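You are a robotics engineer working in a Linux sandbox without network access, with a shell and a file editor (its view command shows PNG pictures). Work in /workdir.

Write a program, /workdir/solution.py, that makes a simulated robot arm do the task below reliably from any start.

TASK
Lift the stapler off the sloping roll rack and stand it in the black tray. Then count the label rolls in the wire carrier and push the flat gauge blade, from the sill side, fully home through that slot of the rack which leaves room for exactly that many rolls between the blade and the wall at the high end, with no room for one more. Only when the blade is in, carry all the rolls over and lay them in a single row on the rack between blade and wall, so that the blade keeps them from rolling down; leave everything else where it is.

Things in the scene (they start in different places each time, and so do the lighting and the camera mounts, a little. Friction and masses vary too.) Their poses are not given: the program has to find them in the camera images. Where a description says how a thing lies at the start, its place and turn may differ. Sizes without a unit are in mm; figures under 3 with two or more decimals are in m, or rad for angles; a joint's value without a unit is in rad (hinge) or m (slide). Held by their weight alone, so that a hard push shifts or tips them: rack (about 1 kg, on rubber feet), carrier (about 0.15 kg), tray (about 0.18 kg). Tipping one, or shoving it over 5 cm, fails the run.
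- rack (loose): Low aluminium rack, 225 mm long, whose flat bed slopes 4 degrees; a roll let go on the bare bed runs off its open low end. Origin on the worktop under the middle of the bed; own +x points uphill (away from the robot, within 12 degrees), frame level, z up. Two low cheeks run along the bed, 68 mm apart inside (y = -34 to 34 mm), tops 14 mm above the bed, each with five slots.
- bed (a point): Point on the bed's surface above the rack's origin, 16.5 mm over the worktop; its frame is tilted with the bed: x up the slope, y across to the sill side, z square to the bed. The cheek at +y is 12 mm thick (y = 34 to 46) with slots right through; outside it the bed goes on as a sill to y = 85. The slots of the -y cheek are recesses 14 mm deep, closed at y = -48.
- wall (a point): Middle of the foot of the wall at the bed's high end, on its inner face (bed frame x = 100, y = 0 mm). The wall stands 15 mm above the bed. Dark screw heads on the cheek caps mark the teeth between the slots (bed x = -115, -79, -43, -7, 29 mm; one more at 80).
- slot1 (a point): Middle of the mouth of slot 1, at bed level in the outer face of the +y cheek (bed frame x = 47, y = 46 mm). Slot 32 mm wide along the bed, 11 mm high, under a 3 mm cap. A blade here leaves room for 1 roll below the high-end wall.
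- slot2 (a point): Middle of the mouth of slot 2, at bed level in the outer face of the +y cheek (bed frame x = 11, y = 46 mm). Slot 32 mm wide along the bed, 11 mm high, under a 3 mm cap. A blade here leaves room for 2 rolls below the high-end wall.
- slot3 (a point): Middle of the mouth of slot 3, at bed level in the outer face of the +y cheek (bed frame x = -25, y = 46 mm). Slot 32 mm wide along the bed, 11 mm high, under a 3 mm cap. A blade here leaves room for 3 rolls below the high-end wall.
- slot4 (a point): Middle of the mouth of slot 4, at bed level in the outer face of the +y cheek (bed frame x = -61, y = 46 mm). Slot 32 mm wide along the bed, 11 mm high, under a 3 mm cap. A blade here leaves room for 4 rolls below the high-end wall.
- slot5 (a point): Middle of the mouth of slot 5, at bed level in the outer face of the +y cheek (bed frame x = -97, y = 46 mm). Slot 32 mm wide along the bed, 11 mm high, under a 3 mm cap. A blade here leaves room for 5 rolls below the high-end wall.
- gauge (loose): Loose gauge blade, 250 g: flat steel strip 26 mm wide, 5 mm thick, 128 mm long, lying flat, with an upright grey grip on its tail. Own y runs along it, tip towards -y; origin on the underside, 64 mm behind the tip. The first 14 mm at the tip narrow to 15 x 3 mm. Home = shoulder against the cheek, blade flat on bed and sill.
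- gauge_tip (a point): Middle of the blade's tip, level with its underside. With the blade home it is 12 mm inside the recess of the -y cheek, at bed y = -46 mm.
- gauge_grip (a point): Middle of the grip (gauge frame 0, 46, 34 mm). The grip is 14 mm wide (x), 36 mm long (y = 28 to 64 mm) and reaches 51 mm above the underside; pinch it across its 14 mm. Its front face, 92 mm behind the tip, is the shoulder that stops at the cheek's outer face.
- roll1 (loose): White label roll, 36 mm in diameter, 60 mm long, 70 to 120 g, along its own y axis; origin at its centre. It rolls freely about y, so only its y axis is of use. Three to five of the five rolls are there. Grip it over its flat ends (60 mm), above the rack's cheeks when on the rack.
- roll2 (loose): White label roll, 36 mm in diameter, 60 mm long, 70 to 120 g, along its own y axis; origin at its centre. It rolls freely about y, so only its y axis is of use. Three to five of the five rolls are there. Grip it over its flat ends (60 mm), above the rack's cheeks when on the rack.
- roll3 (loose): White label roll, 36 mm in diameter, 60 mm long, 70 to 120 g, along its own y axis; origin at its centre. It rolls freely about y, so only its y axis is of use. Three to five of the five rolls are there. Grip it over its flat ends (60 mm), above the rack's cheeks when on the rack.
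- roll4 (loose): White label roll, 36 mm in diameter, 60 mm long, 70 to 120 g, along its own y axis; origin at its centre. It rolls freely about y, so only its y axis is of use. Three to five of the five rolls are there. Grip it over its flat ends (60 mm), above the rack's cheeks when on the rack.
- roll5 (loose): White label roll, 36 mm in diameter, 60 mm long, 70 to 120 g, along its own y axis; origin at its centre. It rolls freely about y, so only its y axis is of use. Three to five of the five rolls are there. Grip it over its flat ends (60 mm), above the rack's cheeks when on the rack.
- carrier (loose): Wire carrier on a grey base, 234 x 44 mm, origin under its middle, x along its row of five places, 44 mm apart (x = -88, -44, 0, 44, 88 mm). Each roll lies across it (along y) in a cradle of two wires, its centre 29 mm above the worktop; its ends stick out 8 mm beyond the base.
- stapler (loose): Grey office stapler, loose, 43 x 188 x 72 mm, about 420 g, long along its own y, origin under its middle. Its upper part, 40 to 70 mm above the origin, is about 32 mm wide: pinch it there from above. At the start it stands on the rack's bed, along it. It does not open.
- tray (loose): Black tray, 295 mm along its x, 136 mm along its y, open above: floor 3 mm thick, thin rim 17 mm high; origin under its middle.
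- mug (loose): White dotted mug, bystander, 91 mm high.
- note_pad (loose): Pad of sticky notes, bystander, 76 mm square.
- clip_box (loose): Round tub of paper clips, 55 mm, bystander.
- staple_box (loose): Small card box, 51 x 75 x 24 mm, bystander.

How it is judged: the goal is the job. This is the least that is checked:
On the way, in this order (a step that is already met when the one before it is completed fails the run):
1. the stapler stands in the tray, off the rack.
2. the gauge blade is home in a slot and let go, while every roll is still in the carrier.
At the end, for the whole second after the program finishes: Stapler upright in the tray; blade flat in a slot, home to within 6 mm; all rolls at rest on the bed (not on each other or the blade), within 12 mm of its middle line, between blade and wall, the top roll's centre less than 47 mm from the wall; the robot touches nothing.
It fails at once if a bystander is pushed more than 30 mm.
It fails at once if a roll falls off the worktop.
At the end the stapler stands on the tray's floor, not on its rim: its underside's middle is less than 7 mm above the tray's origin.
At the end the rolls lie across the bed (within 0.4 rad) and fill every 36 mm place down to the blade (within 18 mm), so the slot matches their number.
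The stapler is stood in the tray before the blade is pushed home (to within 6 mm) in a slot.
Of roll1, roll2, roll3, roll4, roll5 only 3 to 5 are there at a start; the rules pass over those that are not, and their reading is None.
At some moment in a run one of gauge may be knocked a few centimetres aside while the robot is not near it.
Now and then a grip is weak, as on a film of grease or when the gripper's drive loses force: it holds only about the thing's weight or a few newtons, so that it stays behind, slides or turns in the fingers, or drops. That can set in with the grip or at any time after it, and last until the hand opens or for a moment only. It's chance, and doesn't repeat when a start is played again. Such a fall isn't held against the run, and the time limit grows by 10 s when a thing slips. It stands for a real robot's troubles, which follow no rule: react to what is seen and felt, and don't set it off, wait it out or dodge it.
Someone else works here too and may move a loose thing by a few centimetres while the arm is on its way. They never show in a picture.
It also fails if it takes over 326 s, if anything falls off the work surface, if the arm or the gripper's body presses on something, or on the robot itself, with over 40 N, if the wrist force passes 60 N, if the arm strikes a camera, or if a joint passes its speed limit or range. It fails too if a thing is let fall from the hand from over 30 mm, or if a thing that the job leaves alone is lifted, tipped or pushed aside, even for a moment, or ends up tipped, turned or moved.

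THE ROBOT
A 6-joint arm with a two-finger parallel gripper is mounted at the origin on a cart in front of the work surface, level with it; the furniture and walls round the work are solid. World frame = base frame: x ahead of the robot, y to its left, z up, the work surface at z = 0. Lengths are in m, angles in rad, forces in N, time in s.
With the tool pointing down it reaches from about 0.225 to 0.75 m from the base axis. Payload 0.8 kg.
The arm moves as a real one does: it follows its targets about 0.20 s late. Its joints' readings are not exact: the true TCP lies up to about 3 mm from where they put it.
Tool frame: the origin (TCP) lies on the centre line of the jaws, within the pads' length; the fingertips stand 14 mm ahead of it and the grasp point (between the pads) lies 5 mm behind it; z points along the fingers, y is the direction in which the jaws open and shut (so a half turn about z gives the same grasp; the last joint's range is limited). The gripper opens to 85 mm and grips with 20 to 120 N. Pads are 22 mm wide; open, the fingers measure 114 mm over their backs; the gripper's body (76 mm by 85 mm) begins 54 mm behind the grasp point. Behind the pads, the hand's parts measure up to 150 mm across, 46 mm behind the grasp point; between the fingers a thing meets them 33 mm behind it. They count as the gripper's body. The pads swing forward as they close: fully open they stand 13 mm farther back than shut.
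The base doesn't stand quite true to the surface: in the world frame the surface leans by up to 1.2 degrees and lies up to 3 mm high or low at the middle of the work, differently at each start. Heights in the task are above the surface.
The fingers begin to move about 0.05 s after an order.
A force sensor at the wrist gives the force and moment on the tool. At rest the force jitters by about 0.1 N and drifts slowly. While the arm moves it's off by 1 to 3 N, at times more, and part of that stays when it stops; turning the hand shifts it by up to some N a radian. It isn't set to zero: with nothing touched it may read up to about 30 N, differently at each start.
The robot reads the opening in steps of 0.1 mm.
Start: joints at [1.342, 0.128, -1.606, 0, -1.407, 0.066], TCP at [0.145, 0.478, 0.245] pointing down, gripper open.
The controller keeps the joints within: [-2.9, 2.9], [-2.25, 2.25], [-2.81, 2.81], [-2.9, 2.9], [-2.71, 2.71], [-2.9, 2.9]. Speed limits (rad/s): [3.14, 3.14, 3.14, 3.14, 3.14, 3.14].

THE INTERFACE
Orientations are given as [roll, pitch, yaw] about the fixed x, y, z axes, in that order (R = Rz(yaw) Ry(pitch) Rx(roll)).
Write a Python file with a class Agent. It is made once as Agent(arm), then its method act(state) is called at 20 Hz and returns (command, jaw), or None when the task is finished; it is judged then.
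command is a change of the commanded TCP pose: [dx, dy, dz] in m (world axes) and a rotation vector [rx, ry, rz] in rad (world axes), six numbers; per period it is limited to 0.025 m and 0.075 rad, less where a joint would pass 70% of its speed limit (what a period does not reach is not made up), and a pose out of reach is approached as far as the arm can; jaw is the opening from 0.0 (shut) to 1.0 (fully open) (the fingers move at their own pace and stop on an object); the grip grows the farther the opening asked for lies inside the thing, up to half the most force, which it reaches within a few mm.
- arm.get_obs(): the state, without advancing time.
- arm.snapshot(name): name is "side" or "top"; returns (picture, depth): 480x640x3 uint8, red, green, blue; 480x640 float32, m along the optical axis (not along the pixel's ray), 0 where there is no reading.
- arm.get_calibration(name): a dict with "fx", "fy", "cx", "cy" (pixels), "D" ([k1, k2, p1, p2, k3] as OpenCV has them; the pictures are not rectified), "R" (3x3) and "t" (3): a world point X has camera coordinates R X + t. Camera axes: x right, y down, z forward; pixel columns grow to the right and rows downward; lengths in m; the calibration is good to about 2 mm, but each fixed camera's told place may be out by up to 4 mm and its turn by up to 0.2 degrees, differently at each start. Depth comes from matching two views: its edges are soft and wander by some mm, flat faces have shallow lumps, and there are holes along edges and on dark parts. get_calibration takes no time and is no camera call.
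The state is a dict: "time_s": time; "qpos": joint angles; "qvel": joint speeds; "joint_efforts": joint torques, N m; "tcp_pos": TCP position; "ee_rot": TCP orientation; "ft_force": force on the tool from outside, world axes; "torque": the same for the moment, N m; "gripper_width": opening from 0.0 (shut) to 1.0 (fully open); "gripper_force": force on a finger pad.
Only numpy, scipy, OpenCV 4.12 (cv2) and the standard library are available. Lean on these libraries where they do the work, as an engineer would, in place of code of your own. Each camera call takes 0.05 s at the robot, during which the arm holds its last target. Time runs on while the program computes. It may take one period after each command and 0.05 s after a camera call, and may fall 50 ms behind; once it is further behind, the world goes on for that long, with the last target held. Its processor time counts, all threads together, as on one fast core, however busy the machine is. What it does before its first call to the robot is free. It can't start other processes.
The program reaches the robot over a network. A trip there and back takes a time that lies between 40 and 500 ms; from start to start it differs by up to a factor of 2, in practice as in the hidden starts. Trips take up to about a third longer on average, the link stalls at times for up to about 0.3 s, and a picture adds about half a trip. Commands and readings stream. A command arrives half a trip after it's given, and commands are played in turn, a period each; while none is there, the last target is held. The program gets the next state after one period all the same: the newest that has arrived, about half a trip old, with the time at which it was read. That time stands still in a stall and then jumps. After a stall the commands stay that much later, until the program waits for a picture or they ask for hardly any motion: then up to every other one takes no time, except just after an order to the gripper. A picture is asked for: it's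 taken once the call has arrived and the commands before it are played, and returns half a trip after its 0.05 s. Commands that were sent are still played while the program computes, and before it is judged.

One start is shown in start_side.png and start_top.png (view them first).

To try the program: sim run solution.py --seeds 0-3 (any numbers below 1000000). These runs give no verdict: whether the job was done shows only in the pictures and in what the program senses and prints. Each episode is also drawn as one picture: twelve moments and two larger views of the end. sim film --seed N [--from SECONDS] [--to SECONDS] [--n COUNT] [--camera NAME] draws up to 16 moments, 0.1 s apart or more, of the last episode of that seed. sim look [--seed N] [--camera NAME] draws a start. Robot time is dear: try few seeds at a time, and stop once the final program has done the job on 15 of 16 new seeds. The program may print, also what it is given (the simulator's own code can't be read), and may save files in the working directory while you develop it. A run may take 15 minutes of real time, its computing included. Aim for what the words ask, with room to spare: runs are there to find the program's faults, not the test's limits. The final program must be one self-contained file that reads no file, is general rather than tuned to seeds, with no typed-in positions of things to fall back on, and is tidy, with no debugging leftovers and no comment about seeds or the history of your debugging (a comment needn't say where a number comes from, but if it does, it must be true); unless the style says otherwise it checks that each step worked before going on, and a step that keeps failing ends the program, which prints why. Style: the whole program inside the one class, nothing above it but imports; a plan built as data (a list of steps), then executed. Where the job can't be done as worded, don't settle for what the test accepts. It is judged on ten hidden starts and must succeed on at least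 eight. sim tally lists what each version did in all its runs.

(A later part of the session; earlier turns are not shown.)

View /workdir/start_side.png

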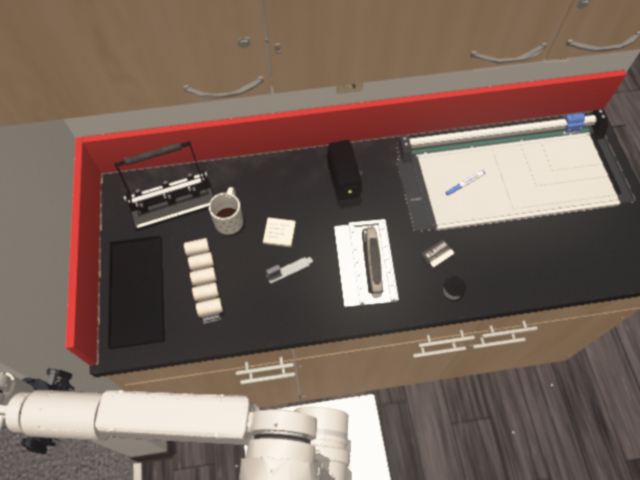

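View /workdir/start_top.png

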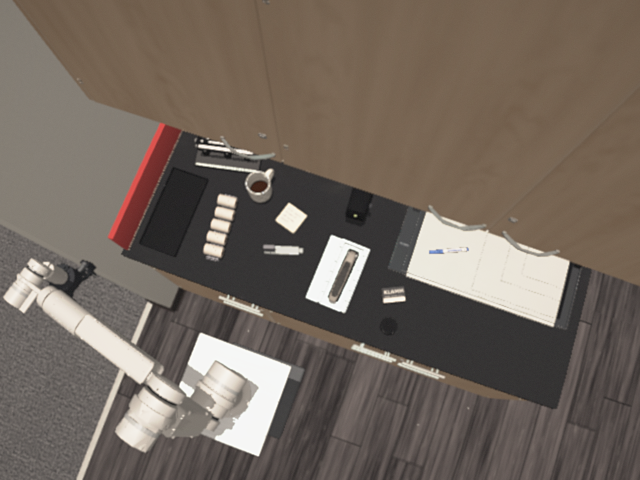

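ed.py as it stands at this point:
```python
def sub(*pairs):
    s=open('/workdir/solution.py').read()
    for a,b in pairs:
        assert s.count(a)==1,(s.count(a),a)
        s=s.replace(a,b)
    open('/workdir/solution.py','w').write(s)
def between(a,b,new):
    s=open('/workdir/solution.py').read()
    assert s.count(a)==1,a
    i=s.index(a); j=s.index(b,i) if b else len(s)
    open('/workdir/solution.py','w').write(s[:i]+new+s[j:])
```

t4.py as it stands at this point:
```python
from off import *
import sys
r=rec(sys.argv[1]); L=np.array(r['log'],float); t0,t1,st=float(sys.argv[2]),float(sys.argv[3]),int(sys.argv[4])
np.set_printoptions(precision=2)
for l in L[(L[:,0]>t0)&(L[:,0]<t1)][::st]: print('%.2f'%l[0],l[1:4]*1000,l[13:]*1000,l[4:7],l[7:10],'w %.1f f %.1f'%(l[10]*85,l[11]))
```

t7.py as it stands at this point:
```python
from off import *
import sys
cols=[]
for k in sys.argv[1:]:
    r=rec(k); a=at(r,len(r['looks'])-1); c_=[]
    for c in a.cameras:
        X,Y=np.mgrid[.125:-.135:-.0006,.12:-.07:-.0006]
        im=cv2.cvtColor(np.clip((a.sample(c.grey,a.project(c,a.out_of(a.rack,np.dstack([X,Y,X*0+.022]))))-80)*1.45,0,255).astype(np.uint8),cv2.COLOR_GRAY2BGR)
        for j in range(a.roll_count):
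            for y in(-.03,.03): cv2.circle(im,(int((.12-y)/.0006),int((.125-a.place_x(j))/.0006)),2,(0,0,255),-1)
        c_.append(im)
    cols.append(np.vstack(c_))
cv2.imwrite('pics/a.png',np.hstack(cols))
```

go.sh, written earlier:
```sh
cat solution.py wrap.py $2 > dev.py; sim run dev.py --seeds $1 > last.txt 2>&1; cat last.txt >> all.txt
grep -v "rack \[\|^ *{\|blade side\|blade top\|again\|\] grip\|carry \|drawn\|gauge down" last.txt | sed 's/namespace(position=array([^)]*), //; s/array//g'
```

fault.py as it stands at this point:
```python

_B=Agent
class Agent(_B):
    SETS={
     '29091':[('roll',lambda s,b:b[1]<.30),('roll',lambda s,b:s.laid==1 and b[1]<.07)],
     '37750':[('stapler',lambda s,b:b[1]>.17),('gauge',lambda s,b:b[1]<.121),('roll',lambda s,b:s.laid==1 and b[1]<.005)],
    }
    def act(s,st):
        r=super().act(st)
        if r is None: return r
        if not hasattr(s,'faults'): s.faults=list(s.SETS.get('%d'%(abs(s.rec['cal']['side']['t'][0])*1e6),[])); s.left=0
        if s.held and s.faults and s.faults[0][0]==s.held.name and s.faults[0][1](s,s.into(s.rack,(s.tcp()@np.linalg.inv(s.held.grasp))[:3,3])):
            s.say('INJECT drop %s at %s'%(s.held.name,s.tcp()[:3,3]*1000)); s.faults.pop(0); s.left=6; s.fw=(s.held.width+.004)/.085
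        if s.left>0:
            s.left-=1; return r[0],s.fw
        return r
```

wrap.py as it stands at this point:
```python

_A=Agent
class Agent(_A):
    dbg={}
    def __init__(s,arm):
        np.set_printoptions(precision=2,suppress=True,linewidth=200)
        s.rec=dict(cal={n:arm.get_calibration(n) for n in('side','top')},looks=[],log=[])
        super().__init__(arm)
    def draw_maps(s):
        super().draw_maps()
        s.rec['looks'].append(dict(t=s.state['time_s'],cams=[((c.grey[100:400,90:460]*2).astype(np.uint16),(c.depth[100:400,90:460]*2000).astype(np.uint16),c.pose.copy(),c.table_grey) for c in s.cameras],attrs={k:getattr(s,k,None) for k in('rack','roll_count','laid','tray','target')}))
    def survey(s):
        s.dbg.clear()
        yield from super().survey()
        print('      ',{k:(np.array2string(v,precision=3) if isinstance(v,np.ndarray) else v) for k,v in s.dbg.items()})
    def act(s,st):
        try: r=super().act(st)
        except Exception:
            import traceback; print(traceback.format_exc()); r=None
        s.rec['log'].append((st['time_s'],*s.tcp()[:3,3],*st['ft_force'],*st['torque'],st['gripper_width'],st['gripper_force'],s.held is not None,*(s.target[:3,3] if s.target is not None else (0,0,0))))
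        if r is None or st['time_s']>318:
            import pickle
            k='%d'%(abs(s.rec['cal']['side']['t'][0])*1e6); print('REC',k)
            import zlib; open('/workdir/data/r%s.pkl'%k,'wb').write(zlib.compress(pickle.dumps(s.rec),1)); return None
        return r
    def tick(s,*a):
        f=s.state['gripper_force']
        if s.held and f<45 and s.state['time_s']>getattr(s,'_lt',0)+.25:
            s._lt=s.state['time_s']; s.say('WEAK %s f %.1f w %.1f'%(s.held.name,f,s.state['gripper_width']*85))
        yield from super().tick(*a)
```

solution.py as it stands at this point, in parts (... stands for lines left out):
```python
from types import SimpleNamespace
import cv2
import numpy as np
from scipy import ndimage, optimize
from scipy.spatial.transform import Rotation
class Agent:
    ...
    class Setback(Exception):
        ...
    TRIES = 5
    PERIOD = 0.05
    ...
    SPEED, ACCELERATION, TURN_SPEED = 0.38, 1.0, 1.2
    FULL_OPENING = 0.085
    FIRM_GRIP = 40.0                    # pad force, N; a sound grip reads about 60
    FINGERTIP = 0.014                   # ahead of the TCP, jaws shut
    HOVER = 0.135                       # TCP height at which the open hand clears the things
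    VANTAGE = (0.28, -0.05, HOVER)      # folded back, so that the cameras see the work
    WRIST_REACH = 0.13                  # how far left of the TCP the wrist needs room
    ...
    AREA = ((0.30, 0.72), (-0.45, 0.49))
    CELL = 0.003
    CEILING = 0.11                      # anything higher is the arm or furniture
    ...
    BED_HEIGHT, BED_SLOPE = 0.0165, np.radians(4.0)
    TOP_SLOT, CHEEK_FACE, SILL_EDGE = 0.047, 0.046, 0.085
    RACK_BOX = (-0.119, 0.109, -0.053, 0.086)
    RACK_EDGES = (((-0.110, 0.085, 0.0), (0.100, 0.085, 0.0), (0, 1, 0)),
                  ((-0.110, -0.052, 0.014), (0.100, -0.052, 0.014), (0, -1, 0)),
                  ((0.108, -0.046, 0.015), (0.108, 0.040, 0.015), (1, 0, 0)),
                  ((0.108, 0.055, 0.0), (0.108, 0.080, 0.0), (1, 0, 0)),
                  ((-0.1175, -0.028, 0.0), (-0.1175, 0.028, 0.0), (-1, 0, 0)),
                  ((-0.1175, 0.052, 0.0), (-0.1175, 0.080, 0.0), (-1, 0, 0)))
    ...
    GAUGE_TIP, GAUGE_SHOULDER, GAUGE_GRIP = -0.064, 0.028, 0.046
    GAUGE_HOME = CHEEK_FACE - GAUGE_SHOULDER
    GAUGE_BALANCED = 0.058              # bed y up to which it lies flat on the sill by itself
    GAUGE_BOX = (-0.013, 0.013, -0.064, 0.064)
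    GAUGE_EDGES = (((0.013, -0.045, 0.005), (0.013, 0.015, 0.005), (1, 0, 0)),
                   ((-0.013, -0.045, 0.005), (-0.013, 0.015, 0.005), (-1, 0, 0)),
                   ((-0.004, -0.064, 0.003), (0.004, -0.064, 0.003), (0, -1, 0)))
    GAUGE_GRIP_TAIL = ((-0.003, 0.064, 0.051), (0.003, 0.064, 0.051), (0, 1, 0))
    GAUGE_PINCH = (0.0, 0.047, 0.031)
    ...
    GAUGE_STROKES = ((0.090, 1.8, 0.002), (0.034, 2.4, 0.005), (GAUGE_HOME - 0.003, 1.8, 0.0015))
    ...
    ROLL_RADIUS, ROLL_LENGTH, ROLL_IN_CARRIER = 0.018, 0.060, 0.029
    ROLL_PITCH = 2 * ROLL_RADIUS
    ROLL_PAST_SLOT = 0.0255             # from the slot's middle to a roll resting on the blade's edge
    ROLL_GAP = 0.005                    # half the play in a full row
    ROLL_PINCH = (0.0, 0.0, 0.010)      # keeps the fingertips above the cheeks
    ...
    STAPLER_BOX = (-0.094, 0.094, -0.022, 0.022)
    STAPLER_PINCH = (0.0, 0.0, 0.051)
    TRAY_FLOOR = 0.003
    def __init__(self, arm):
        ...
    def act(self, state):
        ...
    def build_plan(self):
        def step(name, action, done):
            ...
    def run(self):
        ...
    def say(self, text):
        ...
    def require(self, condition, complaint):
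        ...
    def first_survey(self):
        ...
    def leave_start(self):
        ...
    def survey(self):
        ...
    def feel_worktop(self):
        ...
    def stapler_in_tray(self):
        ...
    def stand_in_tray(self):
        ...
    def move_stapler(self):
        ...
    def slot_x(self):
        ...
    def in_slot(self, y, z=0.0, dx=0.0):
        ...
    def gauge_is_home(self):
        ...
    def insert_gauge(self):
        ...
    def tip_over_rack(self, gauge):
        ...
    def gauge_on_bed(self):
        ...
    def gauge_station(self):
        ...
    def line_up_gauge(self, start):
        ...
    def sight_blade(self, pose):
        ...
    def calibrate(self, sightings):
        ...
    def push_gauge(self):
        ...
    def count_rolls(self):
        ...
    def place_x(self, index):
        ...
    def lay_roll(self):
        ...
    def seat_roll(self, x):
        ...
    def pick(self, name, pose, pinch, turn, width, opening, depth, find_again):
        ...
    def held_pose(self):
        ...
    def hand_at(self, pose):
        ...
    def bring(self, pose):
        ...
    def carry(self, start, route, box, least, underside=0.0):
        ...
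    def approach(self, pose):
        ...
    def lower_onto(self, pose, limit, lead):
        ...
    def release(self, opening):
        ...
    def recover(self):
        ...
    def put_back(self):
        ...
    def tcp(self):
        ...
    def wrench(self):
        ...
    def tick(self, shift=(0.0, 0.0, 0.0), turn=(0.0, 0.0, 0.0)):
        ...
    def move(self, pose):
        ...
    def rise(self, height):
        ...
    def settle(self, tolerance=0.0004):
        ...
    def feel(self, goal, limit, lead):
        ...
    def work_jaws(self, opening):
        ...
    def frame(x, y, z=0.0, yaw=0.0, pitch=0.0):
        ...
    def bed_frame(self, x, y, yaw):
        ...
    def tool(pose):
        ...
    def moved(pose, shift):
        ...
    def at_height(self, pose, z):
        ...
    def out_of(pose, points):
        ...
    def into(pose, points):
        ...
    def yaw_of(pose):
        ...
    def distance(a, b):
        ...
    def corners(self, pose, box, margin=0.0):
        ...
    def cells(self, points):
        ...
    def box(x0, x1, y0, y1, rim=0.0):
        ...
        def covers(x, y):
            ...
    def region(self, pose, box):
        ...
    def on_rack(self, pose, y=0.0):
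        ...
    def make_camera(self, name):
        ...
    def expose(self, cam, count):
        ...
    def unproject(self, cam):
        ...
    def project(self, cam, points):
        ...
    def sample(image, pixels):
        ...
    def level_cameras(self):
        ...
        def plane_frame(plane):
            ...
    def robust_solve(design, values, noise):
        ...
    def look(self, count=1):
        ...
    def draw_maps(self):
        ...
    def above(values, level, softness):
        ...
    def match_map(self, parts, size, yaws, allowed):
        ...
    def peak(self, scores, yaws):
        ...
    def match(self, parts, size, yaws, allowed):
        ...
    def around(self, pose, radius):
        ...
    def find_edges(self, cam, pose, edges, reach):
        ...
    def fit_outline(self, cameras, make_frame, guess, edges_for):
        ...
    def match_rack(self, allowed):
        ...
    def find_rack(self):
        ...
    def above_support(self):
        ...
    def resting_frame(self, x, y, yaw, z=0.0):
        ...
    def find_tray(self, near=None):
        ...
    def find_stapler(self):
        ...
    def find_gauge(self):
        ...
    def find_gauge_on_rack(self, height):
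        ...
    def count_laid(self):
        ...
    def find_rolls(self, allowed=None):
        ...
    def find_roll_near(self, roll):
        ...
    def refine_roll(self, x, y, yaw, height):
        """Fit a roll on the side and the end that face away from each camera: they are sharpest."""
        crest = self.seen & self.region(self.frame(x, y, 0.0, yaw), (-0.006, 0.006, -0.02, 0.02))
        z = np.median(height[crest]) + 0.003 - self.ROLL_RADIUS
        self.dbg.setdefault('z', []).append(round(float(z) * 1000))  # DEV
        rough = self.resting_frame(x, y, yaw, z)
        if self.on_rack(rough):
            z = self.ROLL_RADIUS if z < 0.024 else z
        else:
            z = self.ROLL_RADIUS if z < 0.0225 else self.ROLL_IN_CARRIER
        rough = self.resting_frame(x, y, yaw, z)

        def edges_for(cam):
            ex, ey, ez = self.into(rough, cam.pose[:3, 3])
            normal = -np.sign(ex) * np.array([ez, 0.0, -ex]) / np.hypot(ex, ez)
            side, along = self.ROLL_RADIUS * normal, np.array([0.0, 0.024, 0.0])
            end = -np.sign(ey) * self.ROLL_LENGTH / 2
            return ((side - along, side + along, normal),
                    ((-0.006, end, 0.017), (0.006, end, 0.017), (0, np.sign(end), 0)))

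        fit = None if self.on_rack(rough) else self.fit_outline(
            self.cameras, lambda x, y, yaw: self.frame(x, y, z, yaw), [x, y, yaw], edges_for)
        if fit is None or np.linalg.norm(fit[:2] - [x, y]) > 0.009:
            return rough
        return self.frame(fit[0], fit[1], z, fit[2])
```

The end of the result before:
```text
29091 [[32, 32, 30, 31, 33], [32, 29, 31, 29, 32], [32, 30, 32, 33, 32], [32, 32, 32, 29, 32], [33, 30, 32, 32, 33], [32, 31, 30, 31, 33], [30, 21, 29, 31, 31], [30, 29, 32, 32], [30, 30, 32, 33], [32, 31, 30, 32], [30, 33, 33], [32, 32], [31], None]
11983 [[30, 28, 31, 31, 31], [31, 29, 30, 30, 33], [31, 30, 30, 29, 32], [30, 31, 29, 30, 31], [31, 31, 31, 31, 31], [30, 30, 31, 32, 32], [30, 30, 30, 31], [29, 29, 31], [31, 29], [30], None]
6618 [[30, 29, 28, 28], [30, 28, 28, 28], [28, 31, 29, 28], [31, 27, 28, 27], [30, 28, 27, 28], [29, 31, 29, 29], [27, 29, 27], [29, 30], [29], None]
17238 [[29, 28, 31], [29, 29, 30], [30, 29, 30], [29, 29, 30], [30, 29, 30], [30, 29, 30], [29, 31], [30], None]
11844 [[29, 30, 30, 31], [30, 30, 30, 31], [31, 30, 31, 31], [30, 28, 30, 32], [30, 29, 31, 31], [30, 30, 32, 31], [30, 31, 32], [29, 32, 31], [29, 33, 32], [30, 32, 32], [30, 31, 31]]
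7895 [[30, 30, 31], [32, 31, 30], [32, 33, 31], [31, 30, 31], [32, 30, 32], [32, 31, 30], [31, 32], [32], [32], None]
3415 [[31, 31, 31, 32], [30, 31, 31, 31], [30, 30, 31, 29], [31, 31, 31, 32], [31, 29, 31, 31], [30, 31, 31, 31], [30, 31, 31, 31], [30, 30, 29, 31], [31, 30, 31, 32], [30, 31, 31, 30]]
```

```bash
cd /workdir; python3 - <<'E'
from ed import *
sub(("+ 0.003 - self.ROLL_RADIUS","+ 0.0015 - self.ROLL_RADIUS"),("z < 0.0225","z < 0.0235"),("TRIES = 5","TRIES = 6"))
E
cat > fault.py <<'E'

_B=Agent
class Agent(_B):
    SETS={
     '37750':[('stapler',lambda s,b:b[2]>.003,2),('gauge',lambda s,b:b[1]<.121,6),('roll',lambda s,b:s.laid==1 and b[1]<.025,6)],
     '17238':[('gauge',lambda s,b:b[1]<.095,6),('gauge',lambda s,b:b[1]<.045,6),('roll',lambda s,b:s.laid==2 and b[1]<.10,6)],
    }
    def act(s,st):
        r=super().act(st)
        if r is None: return r
        if not hasattr(s,'faults'): s.faults=list(s.SETS.get('%d'%(abs(s.rec['cal']['side']['t'][0])*1e6),[])); s.left=0
        if s.held and s.faults and s.faults[0][0]==s.held.name and s.faults[0][1](s,s.into(s.rack,(s.tcp()@np.linalg.inv(s.held.grasp))[:3,3])):
            s.say('INJECT drop %s at %s'%(s.held.name,s.tcp()[:3,3]*1000)); s.left=s.faults.pop(0)[2]; s.fw=(s.held.width+(.004 if s.left>2 else .001))/.085
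        if s.left>0:
            s.left-=1; return r[0],s.fw
        return r
E
sed -i "s/'_lt',0)+.25/'_lt',0)+2/" wrap.py; time bash go.sh 4,7 fault.py
```

```text
seed 4: ran (264.19 s, 12.31 s of it while the program computed)
  peaks (forces smoothed over 0.04 s; joint_speed as a share of its limit): {'wrist_N': 14.38, 'joint_speed': 0.41}
  printed:
    [   5.7 s] feel the worktop
    [  13.8 s] worktop 0.2
    [  16.3 s] stand the stapler in the tray
    [  38.7 s] stapler z -0.6
    [  43.1 s] count the rolls
    [  43.1 s] 3 rolls: the blade goes into slot 3
    [  46.0 s] gauge off home -36.9 260.7
    [  46.0 s] push the gauge home
    [  60.7 s] setback: the blade has tilted in the fingers
    [  66.5 s] gauge off home -55.8 166.4
    [  66.5 s] push the gauge home
    [  78.4 s] WEAK gauge f 25.1 w 13.6
    [  79.0 s] setback: the grip on the gauge gave way in lifting
    [  80.4 s] WEAK gauge f 8.2 w 13.7
    [  82.5 s] WEAK gauge f 7.4 w 13.9
    [  87.0 s] gauge off home -58.1 167.8
    [  87.0 s] push the gauge home
    [ 102.4 s] calib [-3.09  0.65 -2.46  0.11  1.9 ] res [-0.04  0.33  0.3   0.13  0.04 -0.33 -0.3  -0.13]
    [ 108.5 s] sill [-25.   118.     0.53] force=([-0.4 ,  0.09,  2.43]), torque=([-0.15,  0.05, -0.04]))
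    [ 115.0 s] INJECT drop gauge at [513.38 -90.28  48.87]
    [ 115.2 s] WEAK gauge f 0.0 w 16.3
    [ 115.3 s] push [-25.1   93.27   2.99] force=([-0.  , -0.23,  2.63]), torque=([-0.07, -0.02, -0.01]))
    [ 117.5 s] push [-22.56  96.18   3.32] force=([0.22, 0.77, 1.64]), torque=([ 0.06, -0.06,  0.02]))
    [ 119.4 s] push [-27.    97.89   3.03] force=([-0.17,  1.36,  1.22]), torque=([ 0.16,  0.04, -0.  ]))
    [ 121.5 s] push [-21.    98.78   3.03] force=([0.42, 0.71, 1.73]), torque=([ 0.04, -0.02, -0.01]))
    [ 123.8 s] push [-29.    97.85   3.03] force=([0.06, 0.16, 2.01]), torque=([ 0.02, -0.01, -0.  ]))
    [ 124.0 s] setback: the blade jams short of home
    [ 132.3 s] gauge off home -25.6 153.5
    [ 132.3 s] push the gauge home
    [ 148.9 s] calib [-0.49  0.39 -0.65  0.41  0.11] res [-0.06  0.02  0.05 -0.05  0.06 -0.02 -0.05  0.05]
    [ 154.9 s] sill [-25.   118.     0.59] force=([-0.09,  0.75,  1.71]), torque=([-0.08,  0.03, -0.03]))
    [ 165.2 s] INJECT drop gauge at [ 505.55 -138.18   48.78]
    [ 165.4 s] WEAK gauge f 0.0 w 15.5
    [ 165.5 s] push [-25.    41.23   3.09] force=([-0.3 ,  0.3 ,  2.36]), torque=([-0.08,  0.  ,  0.01]))
    [ 171.2 s] gauge off home 1.9 24.7
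    [ 171.2 s] push the gauge home
    [ 189.9 s] push [-23.07  16.4    2.  ] force=([0.51, 2.01, 0.56]), torque=([ 0.39, -0.06,  0.03]))
    [ 195.4 s] gauge off home 6.4 -1.3
    [ 195.4 s] lay roll 1
    [ 215.1 s] seat 1.5 force=([-0.98, -0.18,  3.38]), torque=([0.01, 0.15, 0.  ]))
    [ 218.5 s] gauge off home 4.0 -1.3
    [ 218.5 s] lay roll 2
    [ 238.5 s] seat 1.4 force=([-0.92,  0.3 ,  3.61]), torque=([0.1 , 0.14, 0.02]))
    [ 242.1 s] gauge off home 3.5 -1.2
    [ 242.1 s] lay roll 3
    [ 256.4 s] INJECT drop roll at [ 605.28 -150.54   92.63]
    [ 256.6 s] WEAK roll f 0.0 w 60.4
    [ 257.0 s] setback: the roll slipped out of the fingers
    [ 260.9 s] gauge off home 3.5 -1.2
    [ 260.9 s] done: 3 rolls lie between blade and wall
    REC 17238
seed 7: ran (231.88 s, 11.82 s of it while the program computed)
  peaks (forces smoothed over 0.04 s; joint_speed as a share of its limit): {'wrist_N': 17.57, 'joint_speed': 0.38}; upsets: ['gauge knocked at 15.1 s']
  printed:
    [   5.3 s] feel the worktop
    [  13.9 s] worktop -2.9
    [  16.3 s] stand the stapler in the tray
    [  26.8 s] INJECT drop stapler at [ 507.54 -169.79   69.94]
    [  27.0 s] WEAK stapler f 16.8 w 32.0
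    [  27.2 s] setback: the grip on the stapler gave way in lifting
    [  37.8 s] stand the stapler in the tray
    [  58.5 s] stapler z 0.1
    [  62.7 s] count the rolls
    [  62.7 s] 3 rolls: the blade goes into slot 3
    [  65.0 s] gauge off home 9.7 193.8
    [  65.0 s] push the gauge home
    [  79.8 s] calib [ 0.96  2.22  1.05  1.58 -3.24] res [-0.02  0.29  0.24  0.15  0.02 -0.29 -0.24 -0.15]
    [  81.7 s] INJECT drop gauge at [508.88  -2.05  59.31]
    [  81.8 s] WEAK gauge f 25.4 w 13.7
    [  83.2 s] sill [-24.3  118.29  10.49] force=([-0.97,  0.1 ,  2.  ]), torque=([0.01, 0.17, 0.01]))
    [  83.2 s] setback: the blade does not meet the sill where it should
    [  90.3 s] gauge off home -26.2 154.3
    [  90.3 s] push the gauge home
    [ 106.1 s] calib [ 0.21  0.13  0.12  0.57 -1.02] res [-0.09 -0.24  0.03  0.13  0.09  0.24 -0.03 -0.13]
    [ 111.6 s] sill [-25.   118.     0.33] force=([0.04, 0.13, 2.23]), torque=([-0.12,  0.07, -0.03]))
    [ 126.3 s] push [-25.    17.8    2.83] force=([-0.19,  1.94,  0.57]), torque=([ 0.45, -0.02,  0.05]))
    [ 131.9 s] gauge off home 4.3 -2.4
    [ 131.9 s] lay roll 1
    [ 141.3 s] WEAK roll f 39.4 w 58.6
    [ 142.0 s] setback: the grip on the roll gave way in lifting
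    [ 143.3 s] WEAK roll f 29.7 w 58.9
    [ 145.3 s] WEAK roll f 29.7 w 58.9
    [ 147.4 s] WEAK roll f 29.7 w 58.9
    [ 149.4 s] WEAK roll f 29.7 w 58.9
    [ 153.1 s] gauge off home 1.0 -1.8
    [ 153.1 s] lay roll 1
    [ 171.5 s] seat 0.2 force=([-1.51,  0.52,  4.  ]), torque=([0.05, 0.2 , 0.01]))
    [ 174.9 s] gauge off home 1.0 -1.8
    [ 174.9 s] lay roll 2
    [ 184.3 s] WEAK roll f 21.4 w 59.2
    [ 184.8 s] setback: the roll slipped out of the fingers
    [ 188.1 s] gauge off home 1.0 -1.9
    [ 188.1 s] lay roll 2
    [ 202.3 s] INJECT drop roll at [ 556.28 -161.31   90.12]
    [ 202.5 s] WEAK roll f 41.2 w 58.6
    [ 202.9 s] setback: the roll slipped out of the fingers
    [ 206.3 s] gauge off home 1.0 -1.8
    [ 206.3 s] lay roll 3
    [ 225.0 s] seat 0.5 force=([-1.62,  0.29,  4.63]), torque=([0.12, 0.18, 0.02]))
    [ 228.4 s] gauge off home 1.0 -1.9
    [ 228.4 s] done: 3 rolls lie between blade and wall
    REC 37750
2 run

real	6m24.832s
user	0m0.030s
sys	0m0.012s
```

```bash
cd /workdir; grep -B7 "60.7 s\] setb" last.txt; python3 t4.py 17238 57 61 2; grep "blade side\|blade top" all.txt | awk '{print $NF}' | sort -n | tr '\n' ' '; python3 t7.py 17238 37750 29091
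```

View /workdir/pics/a.png

```text
    [  46.0 s] gauge off home -36.9 260.7
    [  46.0 s] push the gauge home
    [  50.0 s] again [-0.67  0.34  0.  ]
    [  57.9 s] grip 13.2 63.1
    [  57.9 s] carry 22 tallest 5
    [  60.7 s] blade side [-5.91  4.84] yaw -0.0311 h -13.0
    [  60.7 s] blade top [-1.84  2.1 ] yaw -0.0004 h -14.4
    [  60.7 s] setback: the blade has tilted in the fingers
57.02 [499.34  99.56  32.58] [499.34  99.59  31.  ] [-5.64 -1.42 -1.87] [-0.01  0.17 -0.06] w 60.0 f 0.0
57.12 [499.31  99.54  31.92] [499.34  99.59  31.  ] [-5.8  -1.12 -1.69] [-0.01  0.18 -0.04] w 60.0 f 0.0
57.22 [499.34  99.55  31.42] [499.34  99.59  31.  ] [-5.86 -1.23 -1.63] [-0.03  0.17 -0.05] w 60.0 f 0.0
57.31 [499.33  99.55  31.16] [499.34  99.59  31.  ] [-5.7  -1.31 -1.71] [-0.02  0.17 -0.06] w 60.0 f 0.0
57.42 [499.35  99.56  31.07] [499.34  99.59  31.  ] [-5.5  -1.12 -2.08] [-0.01  0.17 -0.06] w 58.6 f 0.0
57.51 [499.37  99.56  31.05] [499.34  99.59  31.  ] [-5.48 -1.21 -1.85] [-0.01  0.18 -0.06] w 45.6 f 0.0
57.62 [499.38  99.56  31.05] [499.34  99.59  31.  ] [-5.59 -1.15 -1.96] [-0.01  0.17 -0.06] w 29.4 f 0.0
57.72 [499.5   99.59  31.06] [499.34  99.59  31.  ] [-4.2  -0.54 -1.38] [-0.    0.13 -0.05] w 14.4 f 0.9
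57.82 [499.64  99.62  31.19] [499.34  99.59  31.  ] [-5.28 -0.19  4.31] [ 0.13  0.2  -0.05] w 13.2 f 63.1
57.91 [499.65  99.62  31.2 ] [499.34  99.59  32.09] [-5.34 -0.33  4.41] [ 0.12  0.19 -0.08] w 13.2 f 63.1
58.02 [499.65  99.62  31.19] [499.34  99.59  39.55] [-5.4  -0.32  4.45] [ 0.1   0.18 -0.06] w 13.2 f 63.1
58.11 [499.64  99.62  31.2 ] [499.34  99.59  48.86] [-5.41 -0.42  4.35] [ 0.1   0.19 -0.06] w 13.2 f 63.1
58.22 [499.47  99.56  31.28] [499.34  99.59  53.  ] [-5.65 -1.2  -4.3 ] [ 0.01  0.15 -0.06] w 13.2 f 62.1
58.32 [497.82  99.14  33.6 ] [499.34  99.59  53.  ] [-5.05 -1.52 -5.42] [ 0.05  0.19 -0.07] w 13.2 f 61.9
58.41 [497.8   99.14  39.05] [499.34  99.59  53.  ] [-5.87 -2.1  -4.85] [ 0.05  0.17 -0.05] w 13.2 f 61.9
58.51 [498.9   99.45  46.69] [499.34  99.59  53.  ] [-5.79 -1.87 -3.34] [ 0.07  0.15 -0.07] w 13.2 f 61.9
58.60 [499.58  99.63  50.87] [499.35  99.13  53.  ] [-5.44 -1.66 -4.06] [ 0.08  0.17 -0.06] w 13.2 f 61.9
58.71 [499.35  99.57  52.22] [499.42  95.42  53.  ] [-5.5  -0.63 -4.09] [ 0.08  0.17 -0.08] w 13.2 f 61.9
58.80 [499.14  99.52  52.42] [499.54  88.27  53.  ] [-5.78 -0.78 -4.01] [ 0.09  0.18 -0.05] w 13.2 f 61.9
58.92 [499.19  99.25  52.66] [499.73  78.15  53.  ] [-5.94 -0.17 -4.1 ] [ 0.1   0.18 -0.06] w 13.2 f 61.9
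59.00 [499.71  97.52  53.14] [499.95  65.75  53.  ] [-5.57 -0.57 -4.84] [ 0.12  0.19 -0.05] w 13.2 f 62.0
59.12 [500.11  91.41  53.58] [500.2   51.93  53.  ] [-5.1   0.21 -4.71] [ 0.11  0.16 -0.04] w 13.2 f 62.0
59.22 [500.    82.93  53.54] [500.46  37.62  53.  ] [-6.84 -0.66 -6.89] [ 0.11  0.17 -0.06] w 13.2 f 62.0
59.32 [500.25  72.05  53.52] [500.71  23.79  53.  ] [-7.73 -0.5  -6.2 ] [ 0.12  0.16 -0.07] w 13.2 f 61.9
59.40 [500.45  61.83  53.52] [500.93  11.4   53.  ] [-9.17  1.05 -6.06] [ 0.09  0.19 -0.08] w 13.2 f 61.9
59.52 [500.77  46.56  53.53] [501.11   1.28  53.  ] [-6.84  0.57 -4.43] [ 0.1   0.15 -0.06] w 13.2 f 61.9
59.61 [501.03  34.06  53.54] [501.24  -5.87  53.  ] [-4.97  0.15 -3.14] [ 0.08  0.14 -0.07] w 13.2 f 61.9
59.72 [501.29  20.01  53.55] [501.31  -9.58  53.  ] [-5.72  2.08 -3.51] [ 0.08  0.14 -0.09] w 13.2 f 61.9
59.81 [501.46   9.61  53.54] [501.32 -10.05  53.  ] [-5.96  0.46 -5.42] [ 0.07  0.13 -0.07] w 13.2 f 61.9
59.91 [501.55   0.59  53.53] [501.32 -10.05  53.  ] [-5.64 -1.06 -3.64] [ 0.08  0.14 -0.1 ] w 13.2 f 61.9
60.02 [501.53  -5.77  53.53] [501.32 -10.05  53.  ] [-6.41 -0.47 -4.43] [ 0.07  0.11 -0.08] w 13.2 f 61.9
60.11 [501.63  -8.31  53.54] [501.32 -10.05  53.  ] [-6.22  0.51 -4.95] [ 0.08  0.11 -0.08] w 13.2 f 61.9
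60.22 [501.66  -9.27  53.49] [501.32 -10.05  53.  ] [-6.85  0.94 -4.16] [ 0.11  0.13 -0.07] w 13.2 f 61.9
60.32 [501.52  -9.6   53.37] [501.32 -10.05  53.  ] [-7.05  0.8  -3.47] [ 0.05  0.21 -0.07] w 13.2 f 60.2
60.41 [501.54  -9.71  53.26] [501.32 -10.05  53.  ] [-7.96  1.32 -4.2 ] [ 0.15  0.27 -0.09] w 13.0 f 65.4
60.51 [501.54  -9.78  53.24] [501.32 -10.05  53.  ] [-7.02  0.84 -4.24] [ 0.11  0.15 -0.08] w 13.0 f 65.4
60.61 [501.55  -9.84  53.25] [501.32 -10.05  53.  ] [-7.02  0.85 -4.11] [ 0.09  0.14 -0.08] w 13.0 f 65.4
-14.4 -13.0 -5.8 -4.7 -4.0 -3.9 -3.3 -3.1 -3.1 -2.9 -2.9 -2.5 -2.3 -2.3 -2.1 -2.1 -2.0 -1.9 -1.9 -1.5 -1.4 -1.2 -1.1 -0.9 -0.2 -0.1 0.1 0.3 0.5 0.6 0.8 0.9 1.0 1.0 1.2 1.3 1.9 2.2
```

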